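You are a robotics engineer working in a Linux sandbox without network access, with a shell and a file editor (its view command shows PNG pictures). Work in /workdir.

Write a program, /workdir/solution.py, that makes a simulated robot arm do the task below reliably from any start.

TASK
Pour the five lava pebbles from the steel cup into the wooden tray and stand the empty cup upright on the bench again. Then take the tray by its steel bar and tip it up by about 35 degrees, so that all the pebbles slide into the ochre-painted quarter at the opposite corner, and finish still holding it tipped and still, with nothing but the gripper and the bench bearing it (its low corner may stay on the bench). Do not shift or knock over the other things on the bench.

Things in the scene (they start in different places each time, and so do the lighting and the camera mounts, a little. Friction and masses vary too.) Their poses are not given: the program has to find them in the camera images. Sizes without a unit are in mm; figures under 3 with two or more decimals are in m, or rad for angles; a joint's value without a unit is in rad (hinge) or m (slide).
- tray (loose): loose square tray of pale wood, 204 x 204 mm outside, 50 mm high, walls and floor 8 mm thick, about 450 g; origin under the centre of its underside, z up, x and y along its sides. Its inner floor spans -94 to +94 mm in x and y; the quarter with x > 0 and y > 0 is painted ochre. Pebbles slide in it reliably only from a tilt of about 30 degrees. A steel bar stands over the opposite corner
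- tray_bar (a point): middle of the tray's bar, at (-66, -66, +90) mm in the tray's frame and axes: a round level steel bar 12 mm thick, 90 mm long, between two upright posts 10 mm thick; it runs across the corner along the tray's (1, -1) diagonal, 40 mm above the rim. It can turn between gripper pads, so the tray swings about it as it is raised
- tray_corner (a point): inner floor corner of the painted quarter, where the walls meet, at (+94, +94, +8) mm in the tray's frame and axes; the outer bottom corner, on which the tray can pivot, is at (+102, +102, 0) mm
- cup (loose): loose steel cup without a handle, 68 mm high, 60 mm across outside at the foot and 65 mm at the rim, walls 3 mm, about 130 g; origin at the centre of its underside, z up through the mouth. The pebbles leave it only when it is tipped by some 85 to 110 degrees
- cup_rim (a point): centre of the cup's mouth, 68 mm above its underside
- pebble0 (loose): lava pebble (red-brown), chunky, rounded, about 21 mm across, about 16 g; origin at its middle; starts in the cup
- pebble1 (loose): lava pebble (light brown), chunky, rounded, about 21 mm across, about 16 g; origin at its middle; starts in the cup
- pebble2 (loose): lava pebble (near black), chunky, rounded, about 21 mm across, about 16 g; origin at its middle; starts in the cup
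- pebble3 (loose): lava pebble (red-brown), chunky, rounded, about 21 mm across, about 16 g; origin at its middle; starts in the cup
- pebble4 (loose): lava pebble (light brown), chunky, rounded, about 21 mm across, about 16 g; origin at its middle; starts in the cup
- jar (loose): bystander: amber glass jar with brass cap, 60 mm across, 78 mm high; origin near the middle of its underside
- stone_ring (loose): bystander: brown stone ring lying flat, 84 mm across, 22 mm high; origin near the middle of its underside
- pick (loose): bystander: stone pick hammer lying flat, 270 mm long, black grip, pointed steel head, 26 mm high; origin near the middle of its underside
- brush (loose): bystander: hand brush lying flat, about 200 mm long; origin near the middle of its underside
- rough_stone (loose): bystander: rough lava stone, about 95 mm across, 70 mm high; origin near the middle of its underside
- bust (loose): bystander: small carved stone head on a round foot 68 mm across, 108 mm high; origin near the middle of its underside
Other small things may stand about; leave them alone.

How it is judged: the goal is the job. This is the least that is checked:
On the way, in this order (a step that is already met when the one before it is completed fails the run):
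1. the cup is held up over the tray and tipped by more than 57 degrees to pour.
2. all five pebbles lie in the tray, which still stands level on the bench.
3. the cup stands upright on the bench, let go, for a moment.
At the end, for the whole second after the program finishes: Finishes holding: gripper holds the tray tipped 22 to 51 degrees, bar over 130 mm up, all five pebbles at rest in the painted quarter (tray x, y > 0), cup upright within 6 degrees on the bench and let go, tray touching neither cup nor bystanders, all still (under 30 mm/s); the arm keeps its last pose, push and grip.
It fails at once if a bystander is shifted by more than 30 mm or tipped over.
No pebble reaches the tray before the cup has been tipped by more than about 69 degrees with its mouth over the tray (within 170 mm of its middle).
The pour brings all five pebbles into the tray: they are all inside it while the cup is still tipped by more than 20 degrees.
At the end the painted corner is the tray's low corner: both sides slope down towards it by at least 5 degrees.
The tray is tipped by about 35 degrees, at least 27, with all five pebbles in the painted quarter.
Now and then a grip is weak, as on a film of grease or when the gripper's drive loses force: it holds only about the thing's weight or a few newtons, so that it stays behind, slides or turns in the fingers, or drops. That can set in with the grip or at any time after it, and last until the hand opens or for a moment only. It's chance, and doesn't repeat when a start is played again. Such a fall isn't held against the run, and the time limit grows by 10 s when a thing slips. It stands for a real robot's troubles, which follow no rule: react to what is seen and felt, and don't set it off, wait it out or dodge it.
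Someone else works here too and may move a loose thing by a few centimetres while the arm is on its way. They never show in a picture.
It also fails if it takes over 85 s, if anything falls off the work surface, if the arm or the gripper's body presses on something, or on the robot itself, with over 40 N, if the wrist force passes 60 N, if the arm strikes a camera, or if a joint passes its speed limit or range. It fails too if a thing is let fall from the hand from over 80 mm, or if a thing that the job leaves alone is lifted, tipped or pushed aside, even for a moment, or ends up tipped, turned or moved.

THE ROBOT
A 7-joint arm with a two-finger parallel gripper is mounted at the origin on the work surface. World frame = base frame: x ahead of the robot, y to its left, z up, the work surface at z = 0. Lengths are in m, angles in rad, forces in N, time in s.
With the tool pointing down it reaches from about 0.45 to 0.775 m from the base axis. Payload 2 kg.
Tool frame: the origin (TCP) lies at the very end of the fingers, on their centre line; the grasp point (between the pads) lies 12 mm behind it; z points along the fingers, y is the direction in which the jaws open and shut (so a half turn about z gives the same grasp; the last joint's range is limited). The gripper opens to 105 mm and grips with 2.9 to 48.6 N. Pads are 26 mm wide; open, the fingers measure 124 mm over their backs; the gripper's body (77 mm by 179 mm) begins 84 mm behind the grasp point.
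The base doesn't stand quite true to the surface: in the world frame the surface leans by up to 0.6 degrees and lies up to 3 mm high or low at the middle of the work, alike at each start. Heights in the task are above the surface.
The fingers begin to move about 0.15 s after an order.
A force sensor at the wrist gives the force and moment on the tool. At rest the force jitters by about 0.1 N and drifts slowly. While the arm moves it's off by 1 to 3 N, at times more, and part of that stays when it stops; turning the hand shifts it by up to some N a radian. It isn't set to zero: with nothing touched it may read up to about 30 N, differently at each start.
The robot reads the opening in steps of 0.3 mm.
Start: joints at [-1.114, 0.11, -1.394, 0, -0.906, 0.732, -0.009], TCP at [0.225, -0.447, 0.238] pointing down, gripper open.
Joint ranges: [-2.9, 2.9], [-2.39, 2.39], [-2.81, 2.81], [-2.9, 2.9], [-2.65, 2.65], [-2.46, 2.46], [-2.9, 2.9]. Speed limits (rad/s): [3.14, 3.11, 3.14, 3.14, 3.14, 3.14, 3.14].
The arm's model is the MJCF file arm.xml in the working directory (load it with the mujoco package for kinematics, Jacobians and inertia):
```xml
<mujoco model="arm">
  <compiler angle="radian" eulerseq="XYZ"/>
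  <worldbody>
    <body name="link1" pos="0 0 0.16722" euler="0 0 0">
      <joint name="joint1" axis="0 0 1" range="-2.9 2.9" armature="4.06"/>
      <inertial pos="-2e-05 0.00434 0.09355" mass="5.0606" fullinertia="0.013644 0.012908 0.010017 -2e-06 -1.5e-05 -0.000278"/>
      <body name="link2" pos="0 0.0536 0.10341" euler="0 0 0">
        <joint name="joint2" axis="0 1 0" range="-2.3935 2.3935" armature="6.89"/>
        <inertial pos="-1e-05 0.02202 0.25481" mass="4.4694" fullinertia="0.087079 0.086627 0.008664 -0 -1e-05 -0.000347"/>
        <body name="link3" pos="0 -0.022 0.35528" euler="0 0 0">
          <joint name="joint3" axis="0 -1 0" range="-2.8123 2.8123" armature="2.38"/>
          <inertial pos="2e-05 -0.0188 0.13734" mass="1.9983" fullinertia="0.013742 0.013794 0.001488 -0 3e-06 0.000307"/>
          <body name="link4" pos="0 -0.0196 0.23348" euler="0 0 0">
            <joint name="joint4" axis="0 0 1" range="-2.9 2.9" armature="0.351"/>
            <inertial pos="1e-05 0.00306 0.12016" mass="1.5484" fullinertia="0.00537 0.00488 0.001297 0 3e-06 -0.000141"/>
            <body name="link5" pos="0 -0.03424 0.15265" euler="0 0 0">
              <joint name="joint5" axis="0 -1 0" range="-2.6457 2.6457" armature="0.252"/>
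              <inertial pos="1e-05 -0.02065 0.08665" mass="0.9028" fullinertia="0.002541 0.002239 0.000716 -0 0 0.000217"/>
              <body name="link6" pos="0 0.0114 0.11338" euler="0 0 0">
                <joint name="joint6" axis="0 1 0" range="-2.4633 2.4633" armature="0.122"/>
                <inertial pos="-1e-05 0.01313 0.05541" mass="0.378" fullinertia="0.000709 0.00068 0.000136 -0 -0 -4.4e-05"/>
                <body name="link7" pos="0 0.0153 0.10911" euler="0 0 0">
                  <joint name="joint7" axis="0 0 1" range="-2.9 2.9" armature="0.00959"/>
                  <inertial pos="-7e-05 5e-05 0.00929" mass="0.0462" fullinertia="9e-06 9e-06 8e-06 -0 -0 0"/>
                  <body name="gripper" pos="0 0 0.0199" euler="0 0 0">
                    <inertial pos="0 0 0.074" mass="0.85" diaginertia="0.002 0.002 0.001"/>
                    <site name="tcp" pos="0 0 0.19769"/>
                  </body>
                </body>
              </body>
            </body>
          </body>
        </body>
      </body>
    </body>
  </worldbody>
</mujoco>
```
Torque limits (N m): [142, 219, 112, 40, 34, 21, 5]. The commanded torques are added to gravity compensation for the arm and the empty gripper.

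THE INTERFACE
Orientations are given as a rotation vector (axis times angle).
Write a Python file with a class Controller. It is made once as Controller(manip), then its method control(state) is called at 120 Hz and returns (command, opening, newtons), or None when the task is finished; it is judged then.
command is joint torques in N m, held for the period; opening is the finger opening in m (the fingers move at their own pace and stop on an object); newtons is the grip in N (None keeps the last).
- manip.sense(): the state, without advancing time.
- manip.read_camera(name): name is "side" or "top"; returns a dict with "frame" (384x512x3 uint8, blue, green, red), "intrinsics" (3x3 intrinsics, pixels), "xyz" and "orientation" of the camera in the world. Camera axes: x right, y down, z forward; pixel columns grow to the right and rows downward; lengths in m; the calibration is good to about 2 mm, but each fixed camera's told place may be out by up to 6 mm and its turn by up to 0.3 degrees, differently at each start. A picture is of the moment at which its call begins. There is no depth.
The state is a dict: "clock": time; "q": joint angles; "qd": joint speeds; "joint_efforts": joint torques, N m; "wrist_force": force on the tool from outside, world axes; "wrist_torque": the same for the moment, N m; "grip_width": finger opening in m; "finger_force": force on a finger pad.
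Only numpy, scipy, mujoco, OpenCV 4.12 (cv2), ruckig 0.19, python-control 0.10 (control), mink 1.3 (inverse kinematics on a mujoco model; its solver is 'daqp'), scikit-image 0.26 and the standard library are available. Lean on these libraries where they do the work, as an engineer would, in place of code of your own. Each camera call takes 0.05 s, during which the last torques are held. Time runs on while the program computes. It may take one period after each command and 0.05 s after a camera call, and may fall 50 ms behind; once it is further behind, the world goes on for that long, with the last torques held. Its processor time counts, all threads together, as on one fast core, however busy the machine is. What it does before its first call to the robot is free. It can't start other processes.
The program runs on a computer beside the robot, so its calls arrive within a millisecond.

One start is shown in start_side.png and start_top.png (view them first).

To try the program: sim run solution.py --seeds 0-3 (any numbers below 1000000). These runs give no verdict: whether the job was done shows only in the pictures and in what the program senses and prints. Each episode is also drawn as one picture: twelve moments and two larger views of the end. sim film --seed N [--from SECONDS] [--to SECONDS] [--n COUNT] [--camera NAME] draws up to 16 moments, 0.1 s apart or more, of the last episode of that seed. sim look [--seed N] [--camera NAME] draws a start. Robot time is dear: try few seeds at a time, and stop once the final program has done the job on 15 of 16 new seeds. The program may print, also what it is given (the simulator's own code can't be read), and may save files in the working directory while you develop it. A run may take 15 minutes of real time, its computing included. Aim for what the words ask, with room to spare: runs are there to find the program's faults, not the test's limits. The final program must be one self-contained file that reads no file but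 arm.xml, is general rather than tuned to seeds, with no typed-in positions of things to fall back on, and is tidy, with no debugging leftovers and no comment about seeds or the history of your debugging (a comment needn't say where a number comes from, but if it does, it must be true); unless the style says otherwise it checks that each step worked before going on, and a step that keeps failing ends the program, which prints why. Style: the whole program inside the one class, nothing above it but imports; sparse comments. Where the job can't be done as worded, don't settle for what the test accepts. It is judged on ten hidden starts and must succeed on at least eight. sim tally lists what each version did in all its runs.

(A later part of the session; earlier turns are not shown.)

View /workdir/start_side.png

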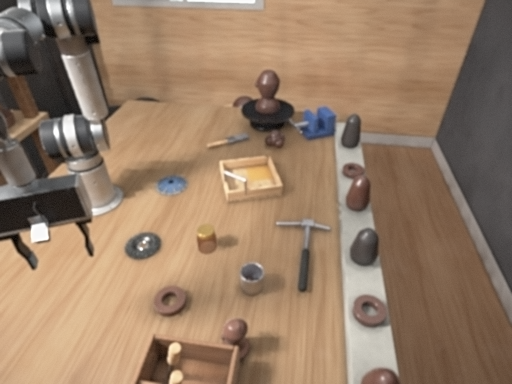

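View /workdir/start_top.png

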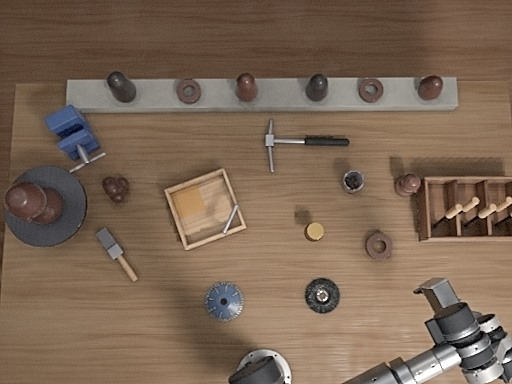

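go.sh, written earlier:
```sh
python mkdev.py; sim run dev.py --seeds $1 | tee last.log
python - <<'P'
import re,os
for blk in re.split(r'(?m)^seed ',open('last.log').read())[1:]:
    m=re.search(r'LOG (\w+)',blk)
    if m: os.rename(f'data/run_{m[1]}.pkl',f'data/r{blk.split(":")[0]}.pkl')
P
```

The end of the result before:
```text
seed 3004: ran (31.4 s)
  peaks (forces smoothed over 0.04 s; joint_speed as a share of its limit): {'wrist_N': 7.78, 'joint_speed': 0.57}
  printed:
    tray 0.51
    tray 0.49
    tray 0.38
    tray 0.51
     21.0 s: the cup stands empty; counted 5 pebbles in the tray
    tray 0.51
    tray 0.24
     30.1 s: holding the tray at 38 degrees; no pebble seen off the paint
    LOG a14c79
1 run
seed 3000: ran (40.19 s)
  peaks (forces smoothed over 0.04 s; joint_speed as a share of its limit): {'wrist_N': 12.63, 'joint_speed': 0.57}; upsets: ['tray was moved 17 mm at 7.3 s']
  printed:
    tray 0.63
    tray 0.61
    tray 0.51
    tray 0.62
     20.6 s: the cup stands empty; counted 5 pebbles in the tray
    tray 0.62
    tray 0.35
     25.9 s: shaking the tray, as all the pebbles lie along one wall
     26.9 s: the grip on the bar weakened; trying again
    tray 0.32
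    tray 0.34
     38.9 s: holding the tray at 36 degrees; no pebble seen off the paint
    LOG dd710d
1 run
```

```bash
cd /workdir && cat -n solution.py | sed -n 1,420p
```

```bash
cd /workdir && cat -n solution.py | sed -n 420,800p; cat tw.py; cat go.sh; cat tk.py | head -50
```

```text
     1	import itertools
     2	
     3	import cv2
     4	import mink
     5	import mujoco
     6	import numpy as np
     7	import ruckig
     8	from scipy.interpolate import BSpline, CubicSpline
     9	from scipy.spatial.transform import Rotation
    10	
    11	
    12	class Controller:
    13	    """Pours the pebbles, stands the cup down, then tips the tray by its bar.
    14	
    15	    The job is a generator that advances by one control period at each yield.
    16	    A hand pose is (grasp point x, y, z, heading, lean, pitch).
    17	    """
    18	
    19	    class Setback(Exception):
    20	        """A step did not work out and may be tried again."""
    21	
    22	    DT = 1 / 120
    23	    BANDWIDTH = 28.0
    24	    DRY_FRICTION = np.array([6.5, 10.0, 5.5, 2.1, 1.3, 1.0, 0.2])
    25	    VISCOUS_FRICTION = np.array([5.0, 6.0, 4.5, 1.0, 0.1, 0.4, 0.18])
    26	    GRIP_FORCE, OPEN, PAD_DEPTH = 40.0, 0.105, 0.012
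    27	    BLOCK = (-0.064, -0.016, -0.11), (-0.02, 0.016, -0.088)  # opposite corners, about the grasp point
    28	    UP, PITCH = np.eye(6)[[2, 5]]
    29	    LUM, WARM, GREEN = range(3)
    30	    CUP_HEIGHT = 0.068
    31	    BAR = np.array([-0.066, -0.066, 0.090])
    32	    PIVOT = np.array([0.102, 0.102, 0.0])
    33	    TILT, STEEP_TILT = np.radians([35, 41])
    34	    TRIES, LAST_RETRY = 6, 66.0
    35	
    36	    def __init__(self, manip):
    37	        self.manip = manip
    38	        self.model = mujoco.MjModel.from_xml_path("arm.xml")
    39	        self.model.opt.gravity[:] = 0
    40	        self.data = mujoco.MjData(self.model)
    41	        self.config = mink.Configuration(self.model)
    42	        self.reach = mink.FrameTask("tcp", "site", 1.0, 0.3, lm_damping=0.05)
    43	        self.posture = mink.PostureTask(self.model, 3e-3 * np.array([0, 1, 1, 1, 1, 1, 0]))
    44	        self.limits = [mink.ConfigurationLimit(self.model, min_distance_from_limits=0.12)]
    45	        self.integral = np.zeros(7)
    46	        self.eye_shifts = np.zeros((2, 3))
    47	        self.floor = np.dstack([*np.meshgrid(*[np.linspace(-0.09, 0.09, 91)] * 2), np.full((91, 91), 0.016)])
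    48	        self.opening = self.OPEN
    49	        self.ref = self.held = self.home = None
    50	        self.job = self.run()
    51	
    52	    def control(self, state):
    53	        self.state = state
    54	        if self.ref is None:
    55	            self.ref = np.array([state["q"], np.zeros(7), np.zeros(7)])
    56	            self.posture.set_target(state["q"])
    57	            self.pose = self.park = self.pose_of(state["q"])
    58	        try:
    59	            next(self.job)
    60	        except StopIteration:
    61	            return None
    62	        return self.torque(), self.opening, self.GRIP_FORCE
    63	
    64	    # ---- arm
    65	
    66	    def torque(self):
    67	        (q_ref, qd_ref, qdd_ref), w = self.ref, self.BANDWIDTH
    68	        error = q_ref - self.state["q"]
    69	        self.integral = np.clip(self.integral + 4 * error * self.DT, -0.02, 0.02)
    70	        self.data.qpos[:], self.data.qvel[:] = self.state["q"], qd_ref
    71	        self.data.qacc[:] = qdd_ref + w * w * (error + self.integral) + 1.6 * w * (qd_ref - self.state["qd"])
    72	        mujoco.mj_inverse(self.model, self.data)
    73	        return self.data.qfrc_inverse + self.DRY_FRICTION * np.tanh(qd_ref / 0.02) + self.VISCOUS_FRICTION * qd_ref
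    74	
    75	    @staticmethod
    76	    def axes(pose):
    77	        return Rotation.from_euler("ZXY", pose[3:] * [1, 1, -1]).as_matrix() * [-1, 1, -1]
    78	
    79	    @staticmethod
    80	    def angles(axes):
    81	        return Rotation.from_matrix(axes * [-1, 1, -1]).as_euler("ZXY") * [1, 1, -1]
    82	
    83	    def backed(self, pose, distance):
    84	        return pose - distance * np.r_[self.axes(pose)[:, 2], 0, 0, 0]
    85	
    86	    def within_reach(self, pose):
    87	        """Whether joint 6 is near enough to the shoulder for the elbow to stay bent."""
    88	        return np.linalg.norm(self.backed(pose, 0.315)[:3] - [0, 0, 0.27]) < 0.83
    89	
    90	    def pose_of(self, q):
    91	        self.config.update(q)
    92	        tcp = self.config.get_transform_frame_to_world("tcp", "site")
    93	        return self.backed(np.r_[tcp.translation(), self.angles(tcp.rotation().as_matrix())], self.PAD_DEPTH)
    94	
    95	    def solve(self, pose, q):
    96	        self.config.update(q)
    97	        self.reach.set_target(mink.SE3.from_rotation_and_translation(
    98	            mink.SO3.from_matrix(self.axes(pose)), self.backed(pose, -self.PAD_DEPTH)[:3]))
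    99	        for _ in range(4):
   100	            step = mink.solve_ik(self.config, [self.reach, self.posture], 1.0, "daqp", limits=self.limits)
   101	            self.config.integrate_inplace(step, 1.0)
   102	        if np.linalg.norm(self.reach.compute_error(self.config)) > 0.008:
   103	            raise self.Setback("the path is out of reach")
   104	        return self.config.q.copy()
   105	
   106	    def plan(self, poses, speed, spin):
   107	        """Hand and joint splines that round off the given poses, and the timing along them."""
   108	        keys, degree = np.array([self.pose, *poses]), min(2, len(poses))
   109	        knots = np.r_[np.zeros(degree), np.linspace(0, 1, len(keys) - degree + 1), np.ones(degree)]
   110	        dense = BSpline(knots, keys, degree)(np.linspace(0, 1, 200))
   111	        steps = np.diff(dense, axis=0) / np.repeat([speed, spin], 3)
   112	        arc = np.r_[0, np.cumsum(np.linalg.norm(steps, axis=1) + 1e-6)]
   113	        path = CubicSpline(arc, dense)
   114	        stations = np.linspace(0, arc[-1], int(np.clip(arc[-1] / 0.08, 3, 30)))
   115	        joints = [self.ref[0]]
   116	        for station in stations[1:]:
   117	            joints.append(self.solve(path(station), joints[-1]))
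   118	            if len(joints) % 4 == 0:
   119	                yield
   120	        spline = CubicSpline(stations, joints)
   121	        order, timing = ruckig.InputParameter(1), ruckig.Trajectory(1)
   122	        order.current_position, order.target_position = [0.0], [arc[-1]]
   123	        order.max_velocity = [1.8 / max(1.8, np.abs(spline(arc, 1)).max())]
   124	        order.max_acceleration, order.max_jerk = [2.5], [15.0]
   125	        ruckig.Ruckig(1).calculate(order, timing)
   126	        yield
   127	        return path, spline, timing
   128	
   129	    def move(self, *poses, speed=0.3, spin=1.2, stop=None):
   130	        """Returns True at the end of the path, or False after braking because `stop` said so."""
   131	        path, spline, timing = yield from self.plan(poses, speed, spin)
   132	
   133	        def follow(s, v, a):
   134	            self.ref = np.array([spline(s), spline(s, 1) * v, spline(s, 2) * v * v + spline(s, 1) * a])
   135	            self.pose = path(s)
   136	
   137	        start = self.state["clock"]
   138	        while True:
   139	            t = self.state["clock"] - start
   140	            (s,), (v,), (a,) = timing.at_time(min(t, timing.duration))
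   141	            follow(s, v, a)
   142	            if t >= timing.duration:
   143	                return True
   144	            if self.dropped() or (stop and stop()):
   145	                break
   146	            yield
   147	        for v in np.linspace(v, 0, int(0.25 * np.abs(self.ref[1]).max() / self.DT) + 1, endpoint=False):
   148	            s = min(s + v * self.DT, path.x[-1])
   149	            follow(s, v, 0)
   150	            yield
   151	        follow(s, 0, 0)
   152	        self.check_hold()
   153	        return False
   154	
   155	    def feel(self, *poses, speed, force):
   156	        """Moves until the wrist force changes by `force`; returns True on contact."""
   157	        yield from self.wait(0.1)
   158	        rest = self.state["wrist_force"].copy()
   159	        return not (yield from self.move(
   160	            *poses, speed=speed, stop=lambda: np.linalg.norm(self.state["wrist_force"] - rest) > force))
   161	
   162	    def travel(self, pose):
   163	        overhead = [np.r_[p[:2], max(self.pose[2], pose[2], 0.2), p[3:]] for p in (self.pose, pose)]
   164	        yield from self.move(*overhead, pose, speed=0.4, spin=1.5)
   165	
   166	    def wait(self, seconds):
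   167	        end = self.state["clock"] + seconds
   168	        while self.state["clock"] < end:
   169	            yield
   170	
   171	    # ---- gripper
   172	
   173	    def grip(self, opening):
   174	        self.opening = opening
   175	        yield from self.wait(0.3)
   176	        for _ in range(20):
   177	            width = self.state["grip_width"]
   178	            yield from self.wait(0.1)
   179	            if abs(self.state["grip_width"] - width) < 0.0005:
   180	                break
   181	
   182	    def approach(self, grasp):
   183	        if (yield from self.feel(self.backed(grasp, 0.055), grasp, speed=0.11, force=8)):
   184	            raise self.Setback("touched something on the way to a grasp")
   185	
   186	    def take(self, name, narrowest, widest):
   187	        yield from self.grip(0.0)
   188	        width = self.state["grip_width"]
   189	        if not narrowest < width < widest:
   190	            raise self.Setback(f"the fingers did not close on the {name} ({width * 1000:.0f} mm)")
   191	        self.held, self.held_width = name, width
   192	
   193	    def weak(self):
   194	        return self.state["finger_force"] < 0.88 * self.GRIP_FORCE
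   195	
   196	    def dropped(self):
   197	        return self.held and self.state["grip_width"] < self.held_width - 0.006
   198	
   199	    def check_hold(self):
   200	        if self.dropped():
   201	            name, self.held = self.held, None
   202	            raise self.Setback(f"the {name} slipped out of the fingers")
   203	
   204	    # ---- images
   205	
   206	    def look(self):
   207	        yield from self.wait(0.15)
   208	        self.views = []
   209	        for name, shift in zip(("top", "side"), self.eye_shifts):
   210	            self.views.append(self.digest(self.manip.read_camera(name), shift))
   211	            yield from self.wait(0.03)
   212	
   213	    @staticmethod
   214	    def digest(shot, shift):
   215	        """Log brightness and two colour ratios that shadows hardly change, all zero on bare bench."""
   216	        log = np.log(cv2.GaussianBlur(shot["frame"].astype(np.float32), (0, 0), 0.6) + 4)
   217	        image = cv2.transform(log, np.array([[0.3, 0.4, 0.3], [-1, 0, 1], [-0.45, 1, -0.55]]))
   218	        image -= np.median(image[100:320:4, 130:380:4], axis=(0, 1))
   219	        matrix = shot["intrinsics"] @ Rotation.from_rotvec(shot["orientation"]).as_matrix().T
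   220	        return {"image": image, "matrix": matrix.astype(np.float32), "eye": shot["xyz"] + shift}
   221	
   222	    @staticmethod
   223	    def sample(view, points):
   224	        """Image channels at world points of shape (n, m, 3)."""
   225	        rays = (points - view["eye"]).astype(np.float32) @ view["matrix"].T
   226	        return cv2.remap(view["image"], rays[..., :2] / rays[..., 2:], None, cv2.INTER_LINEAR)
   227	
   228	    @staticmethod
   229	    def workspace(z):
   230	        x, y = np.meshgrid(np.arange(0.25, 0.86, 0.004), np.arange(-0.6, 0.6, 0.004), indexing="ij")
   231	        return np.dstack([x, y, np.full_like(x, z)])
   232	
   233	    def contrast(self, view, probes, origins, axes):
   234	        """For each pose of a thing, how well its pairs of (higher, lower) points differ as expected."""
   235	        total = 0
   236	        for high, low, channel, weight in probes:
   237	            points = origins[:, None] + np.vstack([high, low]) @ axes.transpose(0, 2, 1)
   238	            values = self.sample(view, points)[..., channel]
   239	            gaps = (values[:, :len(high)] - values[:, len(high):]) / (0.25, 0.2, 0.04)[channel]
   240	            total = total + weight * np.tanh(gaps).mean(axis=1)
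   241	        return total / sum(probe[3] for probe in probes)
   242	
   243	    @staticmethod
   244	    def search(score, centre, spans, counts, levels=4):
   245	        """Coarse-to-fine grid search; returns the best parameters and their score."""
   246	        centre, spans = np.array(centre, float), np.array(spans, float)
   247	        for _ in range(levels):
   248	            grid = centre + spans * np.array(list(itertools.product(*(np.linspace(-1, 1, n) for n in counts))))
   249	            scores = []
   250	            for chunk in np.array_split(grid, len(grid) // 200 + 1):
   251	                scores.extend(score(chunk))
   252	                yield
   253	            centre = grid[np.argmax(scores)]
   254	            spans, counts = 2 * spans / (np.array(counts) - 1), [5] * len(counts)
   255	        return centre, max(scores)
   256	
   257	    # ---- seeing the tray
   258	
   259	    @staticmethod
   260	    def level_frames(params):
   261	        """Origins and axes of the level tray, for rows of (x, y, yaw)."""
   262	        params = np.atleast_2d(params)
   263	        return params * [1, 1, 0], Rotation.from_rotvec(params[:, 2:] * [0, 0, 1]).as_matrix()
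   264	
   265	    def tray_frame(self):
   266	        (origin,), (axes,) = self.level_frames(self.tray)
   267	        return origin, axes
   268	
   269	    def tipped_frames(self, params):
   270	        """The same for the tray on its pivot, for rows of (tilt, swing of the slope off the diagonal, dx, dy)."""
   271	        tilt, swing, dx, dy = np.atleast_2d(params).T
   272	        origin, level = self.tray_frame()
   273	        hinge = self.tray[2] + 0.75 * np.pi + swing
   274	        axes = Rotation.from_rotvec(np.c_[np.cos(hinge), np.sin(hinge), 0 * hinge] * tilt[:, None]).as_matrix() @ level
   275	        return origin + np.c_[dx, dy, 0 * dx] + (level - axes) @ self.PIVOT, axes
   276	
   277	    def tray_probes(self, view, origin, axes):
   278	        top, eye = view is self.views[0], (view["eye"] - origin) @ axes
   279	        gap = 0.0035 if top else 0.006
   280	        outer, inner = [], []
   281	        for normal in np.array([[1, 0, 0], [0, 1, 0], [-1, 0, 0], [0, -1, 0]]):
   282	            rim = np.outer(np.linspace(-0.09, 0.09, 9), [-normal[1], normal[0], 0]) + [0, 0, 0.05]
   283	            wall_shows = eye @ normal > 0.102 + (0.3 * eye[2] if top else 0)
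   284	            outline = rim * [1, 1, 0] if wall_shows else rim
   285	            outer.append([outline + (0.102 + side) * normal for side in (-gap, gap)])
   286	            inner.append([rim + (0.094 + side) * normal for side in (gap, -gap)])
   287	        outer, inner = np.concatenate(outer, axis=1), np.concatenate(inner, axis=1)
   288	        border = [np.linspace([side, 0.012, 0.008], [side, 0.075, 0.008], 5) for side in (0.007, -0.007)]
   289	        paint = [np.vstack([line, line[:, [1, 0, 2]]]) for line in border]
   290	        bar = np.tile(self.BAR + np.outer(np.linspace(-0.024, 0.024, 5), [1, -1, 0]), (2, 1))
   291	        beside = bar + np.outer(np.repeat([0.009, -0.009], 5), [1, 1, 0])
   292	        probes = [(*outer, self.LUM, 2), (*outer, self.GREEN, 1), (*paint, self.WARM, 1), (beside, bar, self.WARM, 0.7)]
   293	        return probes + [(*inner, self.LUM, 1.5)] if top else probes
   294	
   295	    def tray_score(self, params, weights=(0.7, 0.3), frames=None):
   296	        origins, axes = (frames or self.level_frames)(params)
   297	        middle = len(origins) // 2
   298	        return sum(weight * self.contrast(view, self.tray_probes(view, origins[middle], axes[middle]), origins, axes)
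   299	                   for view, weight in zip(self.views, weights) if weight)
   300	
   301	    def find_tray(self):
   302	        """Starts from the painted quarter and tries every yaw about it."""
   303	        grid = self.workspace(0.008)
   304	        image = self.sample(self.views[0], grid)
   305	        paint = np.minimum(image[..., self.WARM] / 0.2, image[..., self.GREEN] / 0.04).clip(0, 1)
   306	        patch = grid.reshape(-1, 3)[cv2.GaussianBlur(paint, (0, 0), 8).argmax()]
   307	
   308	        def about_patch(params):
   309	            return params - self.level_frames(params)[1] @ [0.047, 0.047, 0]
   310	
   311	        rough, _ = yield from self.search(lambda p: self.tray_score(about_patch(p), (1, 0)),
   312	                                          [*patch[:2], np.arctan2(patch[1], patch[0]) + np.pi / 4],
   313	                                          [0.012, 0.012, np.pi], [5, 5, 73], 2)
   314	        self.tray = about_patch(rough)[0]
   315	        yield from self.track_tray()
   316	
   317	    def track_tray(self):
   318	        tray, score = yield from self.search(self.tray_score, self.tray, [0.06, 0.06, 0.36], [17, 17, 13])
   319	        if score < 0.25:
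   320	            raise self.Setback("cannot see the tray")
   321	        self.tray = tray
   322	
   323	    def behind_block(self, points):
   324	        """Which points the dark block on the side of the gripper hides from the top camera."""
   325	        axes = self.axes(self.pose)
   326	        eye, local = (self.views[0]["eye"] - self.pose[:3]) @ axes, (points - self.pose[:3]) @ axes
   327	        near, far = [(np.array(corner) - eye) / (local - eye) for corner in self.BLOCK]
   328	        return np.minimum(near, far).max(axis=-1) < np.maximum(near, far).min(axis=-1)
   329	
   330	    def floor_image(self, origin, axes):
   331	        return self.sample(self.views[0], origin + self.floor @ axes.T)
   332	
   333	    def find_pebbles(self, origin, axes):
   334	        """Tray coordinates of the dark, reddish blobs on the floor that the top camera can see."""
   335	        x, y = self.floor[..., 0], self.floor[..., 1]
   336	        image = self.floor_image(origin, axes)
   337	        lum, warm, green = cv2.split(image)
   338	        metal = (cv2.GaussianBlur(warm, (0, 0), 1.5) < -0.17).astype(np.uint8)
   339	        clear = (cv2.dilate(metal, np.ones((7, 7))) == 0) & (x + y > -0.12)
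   340	        clear &= ~self.behind_block(origin + self.floor @ axes.T)
   341	        level = axes[2, 2] > 0.99
   342	        if level:
   343	            # While the tray is level, its floor is lit as it was when empty.
   344	            change = self.empty_floor - image
   345	            dark, _, red = cv2.split(change - np.median(change, axis=(0, 1)))
   346	        else:
   347	            dark = cv2.morphologyEx(lum, cv2.MORPH_BLACKHAT, cv2.getStructuringElement(cv2.MORPH_ELLIPSE, (25, 25)))
   348	            red, painted = np.zeros_like(green), (x > 0.003) & (y > 0.003)
   349	            for part in (painted & clear, ~painted & clear):
   350	                if part.any():
   351	                    red[part] = np.median(green[part]) - green[part]
   352	        evidence = ((dark - 0.2).clip(0) / 0.8 + red.clip(0) / 0.09).clip(0, 1) * clear
   353	        disc = cv2.getStructuringElement(cv2.MORPH_ELLIPSE, (9, 9)).astype(np.float32)
   354	        free = np.maximum(np.abs(x), np.abs(y)) < 0.087
   355	        pebbles = []
   356	        while len(pebbles) < 5:
   357	            _, best, _, (col, row) = cv2.minMaxLoc(cv2.filter2D(evidence, -1, disc / disc.sum()) * free)
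   358	            if best < (0.55 if level else 0.63):
   359	                break
   360	            pebbles.append(self.floor[row, col, :2])
   361	            distance = np.hypot(x - x[row, col], y - y[row, col])
   362	            evidence[distance < 0.011] = 0
   363	            free &= distance > 0.016
   364	        return np.reshape(pebbles, (-1, 2))
   365	
   366	    # ---- seeing the cup
   367	
   368	    def ground(self, xy):
   369	        """Height of the bench or of the tray's floor under the given points."""
   370	        origin, axes = self.tray_frame()
   371	        return 0.008 * (np.abs((xy - origin[:2]) @ axes[:2, :2]).max(axis=-1) < 0.094)
   372	
   373	    def cup_score(self, xy, weights=(0.65, 0.35)):
   374	        """An upright cup's mouth is a grey ring that is brighter than its inside."""
   375	        turn = np.linspace(0, 2 * np.pi, 16, endpoint=False)
   376	
   377	        def ring(radius):
   378	            return np.c_[radius * np.cos(turn), radius * np.sin(turn), np.full(16, self.CUP_HEIGHT)]
   379	
   380	        top = [(ring(0.031), ring(0.025), self.LUM, 1), (ring(0.039), ring(0.031), self.WARM, 1)]
   381	        side = [(ring(0.031), ring(0.022), self.LUM, 0.5), (ring(0.040), ring(0.027), self.WARM, 1)]
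   382	        return sum(weight * self.contrast(view, probes, np.c_[xy, self.ground(xy)], np.eye(3)[None])
   383	                   for view, probes, weight in zip(self.views, (top, side), weights) if weight)
   384	
   385	    def find_cup(self):
   386	        grid = self.workspace(self.CUP_HEIGHT)
   387	        grey = -sum(self.sample(view, grid)[..., self.WARM].clip(-0.3, 0) for view in self.views)
   388	        blobs = cv2.GaussianBlur(grey, (0, 0), 4) - cv2.GaussianBlur(grey, (0, 0), 9)
   389	        peaks = np.flatnonzero(blobs == cv2.dilate(blobs, np.ones((13, 13))))
   390	        fits = []
   391	        for xy in grid.reshape(-1, 3)[peaks[np.argsort(-blobs.ravel()[peaks])[:6]], :2]:
   392	            fits.append((yield from self.search(self.cup_score, xy, [0.024] * 2, [17] * 2)))
   393	        cup, score = max(fits, key=lambda fit: fit[1])
   394	        if score < 0.42:
   395	            raise self.Setback("no upright cup in sight")
   396	        return cup
   397	
   398	    def track_cup(self, cup):
   399	        cup, score = yield from self.search(self.cup_score, cup, [0.07] * 2, [36] * 2)
   400	        if score < 0.35:
   401	            raise self.Setback("the cup is not upright where it should be")
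   402	        return cup
   403	
   404	    def cup_warmth(self, cup):
   405	        """How brown the inside of the cup looks: bare steel is grey, pebbles are not."""
   406	        cup, _ = yield from self.search(lambda p: self.cup_score(p, (1, 0)), cup, [0.008] * 2, [9] * 2, 2)
   407	        x, y = np.meshgrid(*[np.arange(-0.022, 0.023, 0.002)] * 2)
   408	        inside = self.sample(self.views[0], np.dstack([x + cup[0], y + cup[1], np.full_like(x, self.CUP_HEIGHT)]))
   409	        return np.percentile(inside[np.hypot(x, y) < 0.022, self.WARM], 95)
   410	
   411	    def cup_is_empty(self, cup):
   412	        return (yield from self.cup_warmth(cup)) < self.full_warmth - 0.15
   413	
   414	    # ---- the scene
   415	
   416	    def survey(self):
   417	        yield from self.look()
   418	        yield from self.find_tray()
   419	        cup = yield from self.find_cup()
   420	        # The cameras' disagreement about the cup is split between them.
```

```text
   420	        # The cameras' disagreement about the cup is split between them.
   421	        top, _ = yield from self.search(lambda p: self.cup_score(p, (1, 0)), cup, [0.02] * 2, [11] * 2)
   422	        side, _ = yield from self.search(lambda p: self.cup_score(p, (0, 1)), cup, [0.02] * 2, [11] * 2)
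   423	        shifts = np.outer([0.45, -0.55], np.r_[side - top, 0])
   424	        self.eye_shifts += shifts
   425	        for view, shift in zip(self.views, shifts):
   426	            view["eye"] += shift
   427	        yield from self.track_tray()
   428	        self.home = top + shifts[0, :2]
   429	        self.full_warmth = yield from self.cup_warmth(self.home)
   430	        self.empty_floor = self.floor_image(*self.tray_frame())
   431	        self.bystanders = self.tall_things()
   432	        taken = self.other_things(self.views[0], self.workspace(0.01))
   433	        self.off_limits = cv2.dilate(taken | (self.dark_spots() > 0.9), np.ones((9, 9))) > 0
   434	
   435	    def other_things(self, view, grid):
   436	        """Where the view shows neither bare bench nor the cup or the tray."""
   437	        image = cv2.GaussianBlur(self.sample(view, grid), (0, 0), 1)
   438	        mask = (np.abs(image[..., self.WARM]) > 0.17) | (np.abs(image[..., self.GREEN]) > 0.028)
   439	        for centre, radius in ((self.home, 0.06), (self.tray[:2], 0.16)):
   440	            mask &= np.linalg.norm(grid[..., :2] - centre, axis=2) > radius
   441	        return mask.astype(np.uint8)
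   442	
   443	    def dark_spots(self):
   444	        """How much darker and redder each pebble-sized patch is than most of a ring around it."""
   445	        image = cv2.blur(self.sample(self.views[0], self.workspace(0.01)), (3, 3))
   446	        ring = [(5, 0), (4, 4), (0, 5), (-4, 4), (-5, 0), (-4, -4), (0, -5), (4, -4)]
   447	        lack = np.sort([np.roll(image, step, axis=(0, 1)) for step in ring], axis=0)[2] - image
   448	        return np.minimum(lack[..., self.LUM] / 0.2, lack[..., self.GREEN] / 0.015 + (lack[..., self.LUM] > 0.65))
   449	
   450	    def spilled_pebbles(self, cup):
   451	        """Dark spots on what was free bench at the start, other than those already tried."""
   452	        xy, spots = self.workspace(0.01)[..., :2], self.dark_spots()
   453	        origin, axes = self.tray_frame()
   454	        new = (spots > 1.15) & ~self.off_limits & (spots == cv2.dilate(spots, np.ones((7, 7))))
   455	        new &= np.abs((xy - origin[:2]) @ axes[:2, :2]).max(axis=-1) > 0.108
   456	        return xy[new & (np.linalg.norm(xy - cup, axis=-1) > 0.05)]
   457	
   458	    def tall_things(self):
   459	        """Places where both cameras see something behind a point 70 mm up."""
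   460	        grid = self.workspace(0.07)
   461	        tall = self.other_things(self.views[0], grid) & self.other_things(self.views[1], grid)
   462	        # Flat things leave only slivers.
   463	        solid = (cv2.GaussianBlur(tall.astype(np.float32), (0, 0), 5) > 0.52).astype(np.uint8)
   464	        return grid[tall & cv2.dilate(solid, np.ones((13, 13))) > 0][:, :2]
   465	
   466	    def obstacles_near(self, xy):
   467	        near = self.bystanders[np.linalg.norm(self.bystanders - xy, axis=1) < 0.25][::2]
   468	        along, edge, height = np.linspace(-0.1, 0.1, 26), np.full(26, 0.098), np.full(26, 0.05)
   469	        rim = [np.c_[(*pair, height)] for pair in ((along, edge), (along, -edge), (edge, along), (-edge, along))]
   470	        bar = self.BAR + np.outer(np.linspace(-0.036, 0.036, 15), [1, -1, 0])
   471	        origin, axes = self.tray_frame()
   472	        return np.vstack([origin + np.vstack([*rim, bar]) @ axes.T,
   473	                          *(np.c_[near, np.full(len(near), z)] for z in (0.04, 0.08, 0.11))])
   474	
   475	    def free_grasp(self, xy, height, turns, pitches):
   476	        """The first-listed turn and pitch, unless another keeps fingers and body further from other things."""
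   477	        obstacles = self.obstacles_near(xy)
   478	        boxes = [([0, 0, -0.036], [0.013, self.opening / 2 + 0.01, 0.048]), ([0, 0, -0.144], [0.0385, 0.09, 0.06])]
   479	        options = []
   480	        for pitch in pitches:
   481	            for turn in turns:
   482	                heading = np.arctan2(xy[1], xy[0]) + np.radians(turn)
   483	                pose = np.r_[xy, self.ground(xy) + height, heading, 0, np.radians(pitch)]
   484	                local = (obstacles - pose[:3]) @ self.axes(pose)
   485	                gap = min(np.linalg.norm((np.abs(local - mid) - half).clip(0), axis=1).min() for mid, half in boxes)
   486	                options.append((min(gap, 0.045) - 1e-4 * (abs(turn - turns[0]) + abs(pitch - pitches[0])), pose))
   487	            yield
   488	        return max(options, key=lambda option: option[0])[1]
   489	
   490	    # ---- the cup
   491	
   492	    def pick_cup(self, cup):
   493	        """A slanted grasp, so that the hand stays above the tray when the cup is tipped away from it."""
   494	        for _ in range(3):
   495	            grasp = yield from self.free_grasp(cup, 0.033, [65, *range(35, 101, 5)], [40])
   496	            yield from self.travel(self.backed(grasp, 0.1))
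   497	            yield from self.look()
   498	            cup = yield from self.track_cup(cup)
   499	            if np.linalg.norm(cup - grasp[:2]) < 0.012:
   500	                break
   501	        self.stand = np.r_[cup, grasp[2:]]
   502	        yield from self.approach(self.stand)
   503	        yield from self.take("cup", 0.058, 0.068)
   504	
   505	    def aloft(self, pose):
   506	        """Where the held cup is upright and high enough to pass over the tray's bar."""
   507	        return np.r_[pose[:2], self.stand[2] + 0.115, pose[3], self.stand[4:]]
   508	
   509	    def pour_pose(self):
   510	        """Over the tray, facing round the base so that the arm can turn the hand right over."""
   511	        heading = np.arctan2(self.tray[1], self.tray[0]) + np.radians(95)
   512	        origin, axes = self.tray_frame()
   513	        ahead, left = np.array([[np.cos(heading), np.sin(heading), 0], [-np.sin(heading), np.cos(heading), 0]])
   514	        aside = np.clip(left @ axes @ [0.05, 0.05, 0], -0.03, 0.03)
   515	        return np.r_[origin + (0.005 - abs(aside)) * ahead + aside * left + [0, 0, 0.1], heading, self.stand[4:]]
   516	
   517	    def pour(self):
   518	        here, there = self.aloft(self.pose), self.aloft(self.pour_pose())
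   519	        if not (yield from self.move(here, (here + there) / 2, there, stop=self.weak)):
   520	            raise self.Setback("the grip on the cup weakened")
   521	        yield from self.look()
   522	        yield from self.track_tray()
   523	        pose = self.pour_pose()
   524	        yield from self.move(pose - np.radians(18) * self.PITCH, pose - np.radians(75) * self.PITCH)
   525	        yield from self.move(pose - np.radians(120) * self.PITCH + 0.008 * self.UP, spin=0.55)
   526	        yield from self.wait(0.4)
   527	
   528	    def stand_cup(self):
   529	        hover = self.stand + 0.035 * self.UP
   530	        if np.linalg.norm(self.pose[:2] - self.stand[:2]) > 0.02:
   531	            here, there = self.aloft(self.pose), self.aloft(self.stand)
   532	            yield from self.move(here, (here + there) / 2, there, hover, spin=1.5)
   533	        elif self.pose[2] > hover[2]:
   534	            yield from self.move(hover)
   535	        yield from self.feel(self.stand - 0.012 * self.UP, speed=0.03, force=4.5)
   536	        self.held = None
   537	        yield from self.grip(self.OPEN)
   538	        yield from self.move(self.backed(self.pose, 0.1), speed=0.2)
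   539	        yield from self.look()
   540	
   541	    def fetch_cup(self, cup):
   542	        """Brings a cup that landed upright somewhere else back to its place."""
   543	        self.opening = 0.088
   544	        grasp = yield from self.free_grasp(cup, 0.045, [0, *range(-90, 91, 10)], [0, -25, 25])
   545	        self.stand = yield from self.free_grasp(self.home, 0.045, [65, *range(-90, 91, 10)], np.degrees(grasp[5:]))
   546	        yield from self.travel(self.backed(grasp, 0.08))
   547	        yield from self.approach(grasp)
   548	        yield from self.take("cup", 0.058, 0.068)
   549	        origin, axes = self.tray_frame()
   550	        if self.ground(cup) and np.linalg.norm(cup - (origin + axes @ self.BAR)[:2]) < 0.06:
   551	            yield from self.feel(np.r_[origin[:2], grasp[2:]] + 0.003 * self.UP, speed=0.08, force=12)
   552	        yield from self.stand_cup()
   553	
   554	    def return_pebble(self, pebble, cup):
   555	        self.off_limits |= np.linalg.norm(self.workspace(0)[..., :2] - pebble, axis=-1) < 0.007
   556	        self.opening = 0.045
   557	        grasp = yield from self.free_grasp(pebble, 0.017, [0, *range(-90, 91, 15)], [0])
   558	        yield from self.travel(grasp + 0.07 * self.UP)
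   559	        yield from self.approach(grasp + 0.012 * self.UP)
   560	        yield from self.feel(grasp - 0.012 * self.UP, speed=0.03, force=4.5)
   561	        yield from self.move(self.pose + 0.004 * self.UP, speed=0.03)
   562	        yield from self.take("pebble", 0.014, 0.028)
   563	        yield from self.travel(np.r_[cup, self.CUP_HEIGHT + 0.016, grasp[3:]])
   564	        self.held = None
   565	        yield from self.grip(0.034)
   566	
   567	    def tidy_up(self):
   568	        """After a mishap, gets the cup back to its place and spilled pebbles back into it."""
   569	        for _ in range(4):
   570	            yield from self.track_tray()
   571	            cup = yield from self.find_cup()
   572	            spilled = self.spilled_pebbles(cup)
   573	            if np.linalg.norm(cup - self.home) > 0.07:
   574	                self.say("fetching the cup")
   575	                yield from self.fetch_cup(cup)
   576	            elif len(spilled):
   577	                self.say(f"returning spilled pebbles to the cup ({len(spilled)} found)")
   578	                for pebble in spilled:
   579	                    yield from self.return_pebble(pebble, cup)
   580	            else:
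   581	                return
   582	            self.opening = self.OPEN
   583	            yield from self.travel(self.park)
   584	            yield from self.look()
   585	        raise self.Setback("the cup or a pebble is still out of place")
   586	
   587	    def empty_cup(self):
   588	        if self.home is None:
   589	            yield from self.survey()
   590	        elif np.allclose(self.pose, self.park):
   591	            yield from self.tidy_up()
   592	        cup = yield from self.find_cup()
   593	        if not (yield from self.cup_is_empty(cup)):
   594	            yield from self.pick_cup(cup)
   595	            yield from self.pour()
   596	            yield from self.stand_cup()
   597	            cup = yield from self.track_cup(self.stand[:2])
   598	            if not (yield from self.cup_is_empty(cup)):
   599	                raise self.Setback("pebbles are left in the cup")
   600	        yield from self.track_tray()
   601	        count = len(self.find_pebbles(*self.tray_frame()))
   602	        # Some can hide in a clump or behind the bar, so fewer will do once the bench has been searched.
   603	        if count < (3 if np.allclose(self.pose, self.park) else 5):
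   604	            raise self.Setback(f"counted only {count} pebbles in the tray")
   605	        self.say(f"the cup stands empty; counted {count} pebbles in the tray")
   606	
   607	    # ---- the tray
   608	
   609	    def tipped_pose(self, grasp, tilt, swing):
   610	        """The hand turned as one with the tray about its low corner."""
   611	        (origin, level), ((tipped_origin,), (axes,)) = self.tray_frame(), self.tipped_frames([tilt, swing, 0, 0])
   612	        turn = axes @ level.T
   613	        return np.r_[tipped_origin + turn @ (grasp[:3] - origin), self.angles(turn @ self.axes(grasp))]
   614	
   615	    def bar_grasp(self):
   616	        """Pitched so that the top camera will see both low walls, and leaning no more than reach demands."""
   617	        origin, axes = self.tray_frame()
   618	        heading = self.tray[2] - np.pi / 4
   619	        for lean in np.radians([0, 7, 14, 21]):
   620	            grasp = self.backed(np.r_[origin + axes @ self.BAR, heading, lean, np.radians(12)], -0.003)
   621	            if all(self.within_reach(self.tipped_pose(grasp, self.STEEP_TILT, swing)) for swing in (-0.3, 0.3)):
   622	                break
   623	        return grasp
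   624	
   625	    def pick_bar(self):
   626	        self.opening = 0.065
   627	        for _ in range(3):
   628	            planned = self.bar_grasp()
   629	            yield from self.travel(self.backed(planned, 0.07))
   630	            yield from self.look()
   631	            yield from self.track_tray()
   632	            if np.linalg.norm(self.bar_grasp()[:3] - planned[:3]) < 0.012:
   633	                break
   634	        self.grasp, self.slope = self.bar_grasp(), np.zeros(2)
   635	        yield from self.approach(self.grasp)
   636	        yield from self.take("bar", 0.009, 0.015)
   637	
   638	    def tip_to(self, tilt, swing, mind_grip=True):
   639	        slopes = np.linspace(self.slope if self.slope[0] else [0, swing], [tilt, swing], 9)
   640	        poses = [self.tipped_pose(self.grasp, *slope) for slope in slopes]
   641	        done = yield from self.move(*poses[1:], speed=0.11, spin=0.8, stop=self.weak if mind_grip else None)
   642	        self.slope = slopes[np.linalg.norm(poses - self.pose, axis=1).argmin()]
   643	        if not done:
   644	            raise self.Setback("the grip on the bar weakened")
   645	
   646	    def lower_tray(self):
   647	        """The bar may have slid down the pads, so the last stretch goes by feel."""
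   648	        if self.slope[0] > 0.14:
   649	            yield from self.tip_to(0.12, 0.0, mind_grip=False)
   650	        yield from self.feel(self.grasp, speed=0.03, force=6)
   651	        self.held = None
   652	        yield from self.grip(0.065)
   653	        yield from self.move(self.backed(self.pose, 0.07), speed=0.2)
   654	
   655	    def gather(self, pebbles, tilt):
   656	        """Lets the floor slope from the pebbles towards the painted corner, then squares it to the diagonal."""
   657	        way = self.PIVOT[:2] - pebbles.mean(axis=0) if len(pebbles) else np.ones(2)
   658	        swing = np.clip(np.arctan2(way[1], way[0]) - np.pi / 4, -0.55, 0.55)
   659	        while abs(swing) > 0.05 and not self.within_reach(self.tipped_pose(self.grasp, tilt, swing)):
   660	            swing *= 0.8
   661	        yield from self.tip_to(tilt, swing)
   662	        yield from self.wait(0.3)
   663	        yield from self.tip_to(self.TILT, 0.0)
   664	
   665	    def shake_off_wall(self, wall):
   666	        """Five pebbles in single file along a wall barely fit the quarter; this knocks them out of line."""
   667	        yield from self.tip_to(np.radians(16), -0.35 if wall else 0.35)
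   668	        rest = self.ref[0]
   669	        half = (self.solve(self.pose - 0.026 * np.r_[self.tray_frame()[1][:, wall], 0, 0, 0], rest) - rest) / 2
   670	        w, start = 2 * np.pi * 3, self.state["clock"]
   671	        while (phase := w * (self.state["clock"] - start)) < 4 * np.pi:
   672	            self.ref = np.outer([1 - np.cos(phase), w * np.sin(phase), w * w * np.cos(phase)], half)
   673	            self.ref[0] += rest
   674	            yield
   675	        self.ref = np.array([rest, np.zeros(7), np.zeros(7)])
   676	
   677	    def inspect_tray(self):
   678	        """Checks the tilt; returns it, and the pebbles seen along the low walls."""
   679	        yield from self.wait(0.5)
   680	        yield from self.look()
   681	        fit, _ = yield from self.search(lambda p: self.tray_score(p, (0.5, 0.5), self.tipped_frames),
   682	                                        [self.TILT, 0, 0, 0], [0.2, 0.2, 0.018, 0.018], [9, 5, 7, 7])
   683	        (origin,), (axes,) = self.tipped_frames(fit)
   684	        pebbles = self.find_pebbles(origin, axes)
   685	        self.check_hold()
   686	        if self.weak():
   687	            raise self.Setback("the grip on the bar weakened")
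   688	        if abs(fit[0] - self.TILT) > np.radians(5) or abs(fit[1]) > np.radians(15):
   689	            raise self.Setback(f"the tray hangs wrongly (tilt and swing {np.degrees(fit[:2]).round()} degrees)")
   690	        return fit[0], pebbles[pebbles.max(axis=1) > 0.05]
   691	
   692	    def tip_tray(self):
   693	        yield from self.track_tray()
   694	        pebbles = self.find_pebbles(*self.tray_frame())
   695	        yield from self.pick_bar()
   696	        if len(pebbles) and pebbles.min(axis=0).max() > 0.065:
   697	            self.say("shaking the tray, as all the pebbles lie along one wall")
   698	            yield from self.shake_off_wall(pebbles.min(axis=0).argmax())
   699	        yield from self.gather(pebbles, self.TILT)
   700	        for shakes_left in (2, 1, 0):
   701	            tilt, pebbles = yield from self.inspect_tray()
   702	            strays = pebbles[pebbles.min(axis=1) < (0.015 if shakes_left else 0.003)]
   703	            if not len(strays):
   704	                self.say(f"holding the tray at {np.degrees(tilt):.0f} degrees; no pebble seen off the paint")
   705	                return
   706	            if not shakes_left:
   707	                raise self.Setback("pebbles stay outside the painted quarter")
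   708	            self.say(f"shaking the tray for a pebble at {(1000 * strays[0]).round()} mm")
   709	            yield from self.shake_off_wall(strays[0].argmax())
   710	            yield from self.gather(strays[:1], self.STEEP_TILT)
   711	
   712	    # ---- the job
   713	
   714	    def say(self, text):
   715	        print(f"{self.state['clock']:5.1f} s: {text}")
   716	
   717	    def recover(self):
   718	        """Puts down whatever is still held, or else takes the arm out of the cameras' way, and looks again."""
   719	        if self.held == "cup":
   720	            yield from self.stand_cup()
   721	            return
   722	        if self.held == "bar":
   723	            yield from self.lower_tray()
   724	        else:
   725	            self.held = None
   726	            yield from self.grip(min(self.OPEN, self.state["grip_width"] + 0.03))
   727	            yield from self.travel(self.park)
   728	            self.opening = self.OPEN
   729	        yield from self.look()
   730	
   731	    def run(self):
   732	        for step in (self.empty_cup, self.tip_tray):
   733	            for attempt in itertools.count(1):
   734	                try:
   735	                    if attempt > 1:
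   736	                        yield from self.recover()
   737	                    yield from step()
   738	                    break
   739	                except self.Setback as setback:
   740	                    if attempt == self.TRIES or self.state["clock"] > self.LAST_RETRY:
   741	                        self.say(f"giving up: {setback}")
   742	                        return
   743	                    self.say(f"{setback}; trying again")
from tk import *
import inspect,textwrap,solution,glob
src=textwrap.dedent(inspect.getsource(solution.Controller.find_cup)).replace("    cup, score = max(","    self.fits=fits\n    cup, score = max(")
ns=dict(vars(solution)); exec(src,ns); solution.Controller.find_cup=ns['find_cup']
R=[]
for s in sorted(int(f[6:-4]) for f in glob.glob('data/s*.pkl')):
    c=mk(load(s))
    try: drive(c,c.survey()); ok=1
    except c.Setback as e: print(s,e,[(f[0].round(2).tolist(),round(float(f[1]),2)) for f in c.fits]); continue
    best=max(c.fits,key=lambda f:f[1]); others=[f[1] for f in c.fits if np.linalg.norm(f[0]-best[0])>.04]; rank=[np.linalg.norm(f[0]-best[0])<.01 for f in c.fits].index(True)
    near=lambda p,r:(np.linalg.norm(c.bystanders-p,axis=1)<r).sum()
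    R.append([s,best[1],max(others),rank,c.tray_score(c.tray[None])[0],1e3*np.linalg.norm(c.eye_shifts[0]-c.eye_shifts[1]),c.full_warmth,*c.tray,*c.home,near([.61,-.48],.07),near([.6,-.3] if c.home[0]<.52 else [.46,-.15],.09)])
R=np.array(R); print(len(R),'seed cup 2nd rank tray disagree warmth tray(3) cup(2) bust jar'); 
for q in(0,5,50,95,100): print(q,np.percentile(R,q,axis=0)[1:])
print(R[R[:,3]>3][:,:4])
python mkdev.py; sim run dev.py --seeds $1 | tee last.log
python - <<'P'
import re,os
for blk in re.split(r'(?m)^seed ',open('last.log').read())[1:]:
    m=re.search(r'LOG (\w+)',blk)
    if m: os.rename(f'data/run_{m[1]}.pkl',f'data/r{blk.split(":")[0]}.pkl')
P
# offline: perception on saved frames, and reachability sweep with a perfect kinematic arm
from show import *
import solution,itertools,time
np.set_printoptions(precision=3,suppress=True,linewidth=170)
def drive(c,g):
    try:
        while True:
            next(g); c.state['clock']+=1/120; c.tr.append(np.r_[c.ref[0],c.ref[1],c.ref[2]])
    except StopIteration as e: return e.value
class M:
    def __init__(s,d): s.d=d
    def read_camera(s,n): return s.d[n]
def mk(d):
    c=solution.Controller(M(d)); st=dict(load(0)['st']); st['finger_force']=40; c.state=st; c.tr=[]
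    c.ref=np.array([st['q'],np.zeros(7),np.zeros(7)]); c.posture.set_target(st['q']); c.pose=c.park=c.pose_of(st['q']); return c
if __name__=='__main__':
  for s in []:
    c=mk(load(s)); drive(c,c.survey()); g=drive(c,c.cup_grasp(c.home,.033,[65,*range(35,101,5)],[40]))
    print(s,c.tray,c.home,'turn %.0f'%np.degrees(g[3]-np.arctan2(g[1],g[0])),len(c.bystanders),'t %.2f'%c.state['clock'],end=' ')
    if s>=18:
        c.manip.d=shots(s)[0][-1]; drive(c,c.look()); drive(c,c.track_tray())
        try:
            cu=drive(c,c.find_cup()); c.opening=.088; g=drive(c,c.cup_grasp(cu,.045,[0,*range(-90,91,10)],[0,-25,25])); print('| dropped',cu,c.cup_score(cu[None]),np.degrees(g[3:]),drive(c,c.cup_is_empty(cu)),end='')
        except c.Setback as e: print(e,end='')
    print()
  rng=np.random.default_rng(0); bad=0; T=[]; LN=[]; ims=[]
  for i in range(150):
    c=mk(load(0)); c.tray=np.array([rng.uniform(.49,.655),rng.uniform(.1,.255),rng.uniform(-.1,1.65)])
    cup=np.array([[.455,-.15],[.6,-.3]][i%2])+rng.uniform(-.05,.05,2); turn=rng.uniform(35,100 if i%2==0 else 85)
    c.look=lambda:iter(()); c.track_tray=lambda:iter(()); stage='pick'
    try:
        g=np.r_[cup,.033,np.arctan2(cup[1],cup[0])+np.radians(turn),0,np.radians(40)]; c.stand=g
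        drive(c,c.travel(c.backed(g,.1))); drive(c,c.move(g)); stage='pour'; drive(c,c.pour()); stage='stand'; drive(c,c.stand_cup())
        stage='bar'; drive(c,c.travel(c.backed(c.bar_grasp(),.07))); drive(c,c.move(c.bar_grasp())); c.slope=np.zeros(2); c.grasp=c.bar_grasp(); LN.append(round(np.degrees(c.grasp[4])))
        for k,p in enumerate(([.08,-.05],[-.05,.08],[.08,-.05])[i%2:]): stage=f'gather{k}{p}'; drive(c,c.gather(np.array([p]),c.TILT+.105*(k>0)))
        stage='park'; drive(c,c.travel(c.park))
        T.append(abs(np.array(c.tr)).max(0))
    except c.Setback as e: bad+=1; print(stage,c.tray,cup,round(turn),e)
  print(bad,np.max(T,0).reshape(3,7))
  print(np.unique(LN,return_counts=True))
```

```bash
cd /workdir && python - <<'P'
s=open('solution.py').read()
s=s.replace("""        peaks = np.flatnonzero(blobs == cv2.dilate(blobs, np.ones((13, 13))))
        fits = []
        for xy in grid.reshape(-1, 3)[peaks[np.argsort(-blobs.ravel()[peaks])[:6]], :2]:""","""        reachable = np.linalg.norm(grid[..., :2], axis=-1) < 0.82
        peaks = np.flatnonzero((blobs == cv2.dilate(blobs, np.ones((13, 13)))) & reachable)
        fits = []
        for xy in grid.reshape(-1, 3)[peaks[np.argsort(-blobs.ravel()[peaks])[:16]], :2]:""")
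open('solution.py','w').write(s)
P
python tw.py; ls data | grep -c '^r'; cat show.py; cat tfin.py
```

```text
107 seed cup 2nd rank tray disagree warmth tray(3) cup(2) bust jar
0 [  0.602   0.239   0.      0.467   0.     -0.153   0.516   0.111   0.107   0.42   -0.341 174.    156.   ]
5 [  0.69    0.247   0.      0.535   2.759  -0.127   0.524   0.122   0.188   0.426  -0.336 191.6   171.3  ]
50 [  0.776   0.282   0.      0.628   7.517  -0.055   0.565   0.164   0.808   0.544  -0.274 276.    196.   ]
95 [  0.858   0.323   1.      0.697  16.663   0.021   0.614   0.217   1.418   0.616  -0.123 456.7   218.   ]
100 [  0.9     0.347   2.      0.729  22.209   0.05    0.621   0.222   1.472   0.623  -0.106 494.    224.   ]
[]
28
from util import *
import sys
def shots(s): return pickle.load(open(f'data/r{s}.pkl','rb'))
def sheet(s,idx=None,out='pics/a.png'):
    S,L=shots(s); ims=[]
    for i,d in enumerate(S):
        if idx and i not in idx: continue
        im=np.hstack([d['top']['frame'][110:290,110:420],d['side']['frame'][120:300,150:340]]); im=cv2.resize(im,None,fx=1.9,fy=1.9,interpolation=cv2.INTER_CUBIC)
        cv2.putText(im,f"{s}:{i} t={d['t']:.1f}",(5,20),0,.7,(255,255,255),2); ims.append(im)
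    cv2.imwrite(out,grid(ims,2))
def plot(s,t0=0,t1=99,out='pics/b.png'):
    S,L=shots(s); L=L[(L[:,0]>=t0)&(L[:,0]<=t1)]; t=L[:,0]; P=[]
    for name,Y in(('qerr mrad',1e3*(L[:,8:15]-L[:,1:8])),('F',L[:,15:18]-L[0,15:18]),('T',L[:,18:21]-L[0,18:21]),('width',1e3*L[:,21:22]),('ff',L[:,22:23]),('z,pitch/10',np.c_[L[:,25],L[:,28]/10])):
        im=np.full((220,1600,3),255,'u1'); lo,hi=Y.min(),Y.max()+1e-9
        for k in range(int(np.ceil(t[0])),int(t[-1])+1):
            x=int((k-t[0])/(t[-1]-t[0])*1590); cv2.line(im,(x,0),(x,220),(225,)*3); cv2.putText(im,str(k),(x,215),0,.35,(0,0,0))
        y0=int(205-(0-lo)/(hi-lo)*190); cv2.line(im,(0,y0),(1600,y0),(200,)*3)
        for y,c in zip(Y.T,[(0,0,255),(0,160,0),(255,0,0),(0,180,220),(200,0,200),(200,200,0),(0,0,0)]):
            cv2.polylines(im,[np.c_[(t-t[0])/(t[-1]-t[0])*1590,205-(y-lo)/(hi-lo)*190].astype('i4')],False,c)
        cv2.putText(im,f'{name} {lo:.2f}..{hi:.2f}',(5,14),0,.5,(0,0,0)); P.append(im)
    cv2.imwrite(out,np.vstack(P))
if __name__=='__main__':
    sheet(sys.argv[1]); plot(sys.argv[1],*map(float,sys.argv[2:]))
from tk import *
import sys
def final(s,i=-1):
    S,L=shots(s); c=mk(S[0]); drive(c,c.survey())
    k=max(j for j,d in enumerate(S) if .055<d['w']<.07 and d['pose'][2]<.2 and abs(d['pose'][5])<.3)
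    c.manip.d=S[k]; drive(c,c.look()); drive(c,c.track_tray())
    d=c.manip.d=S[i]; drive(c,c.look()); c.pose=d['pose']
    fit,sc=drive(c,c.search(lambda p:c.tray_score(p,(.5,.5),c.tipped_frames),[c.TILT,0,0,0],[.2,.2,.018,.018],[9,5,7,7])); (o,),(A,)=c.tipped_frames(fit)
    P=c.find_pebbles(o,A); x,y=np.meshgrid(*[np.arange(-.11,.111,.0006)]*2); W=o+np.dstack([x,y,x*0+.016])@A.T
    im=cv2.remap(d['top']['frame'],proj(d['top'],W-c.eye_shifts[0]).astype('f4'),None,cv2.INTER_CUBIC); im=cv2.convertScaleAbs(im,alpha=1.6)
    cv2.drawContours(im,cv2.findContours(c.behind_block(W).astype('u1'),0,1)[0],-1,(255,0,0)); px=lambda p:tuple(((np.array(p)+.11)/.0006).astype(int))
    cv2.rectangle(im,px([0,0]),px([.094,.094]),(255,255,255))
    for p in P: cv2.circle(im,px(p),17,(0,255,0))
    cv2.putText(im,f'{s} {np.degrees(fit[0]):.0f}deg',(5,20),0,.7,(0,255,255),2); print(s,(P*1e3).round().tolist()); return im
if __name__=='__main__':
    cv2.imwrite('pics/a.png',grid([final(*map(int,a.split(':'))) for a in sys.argv[1:]],4))
```

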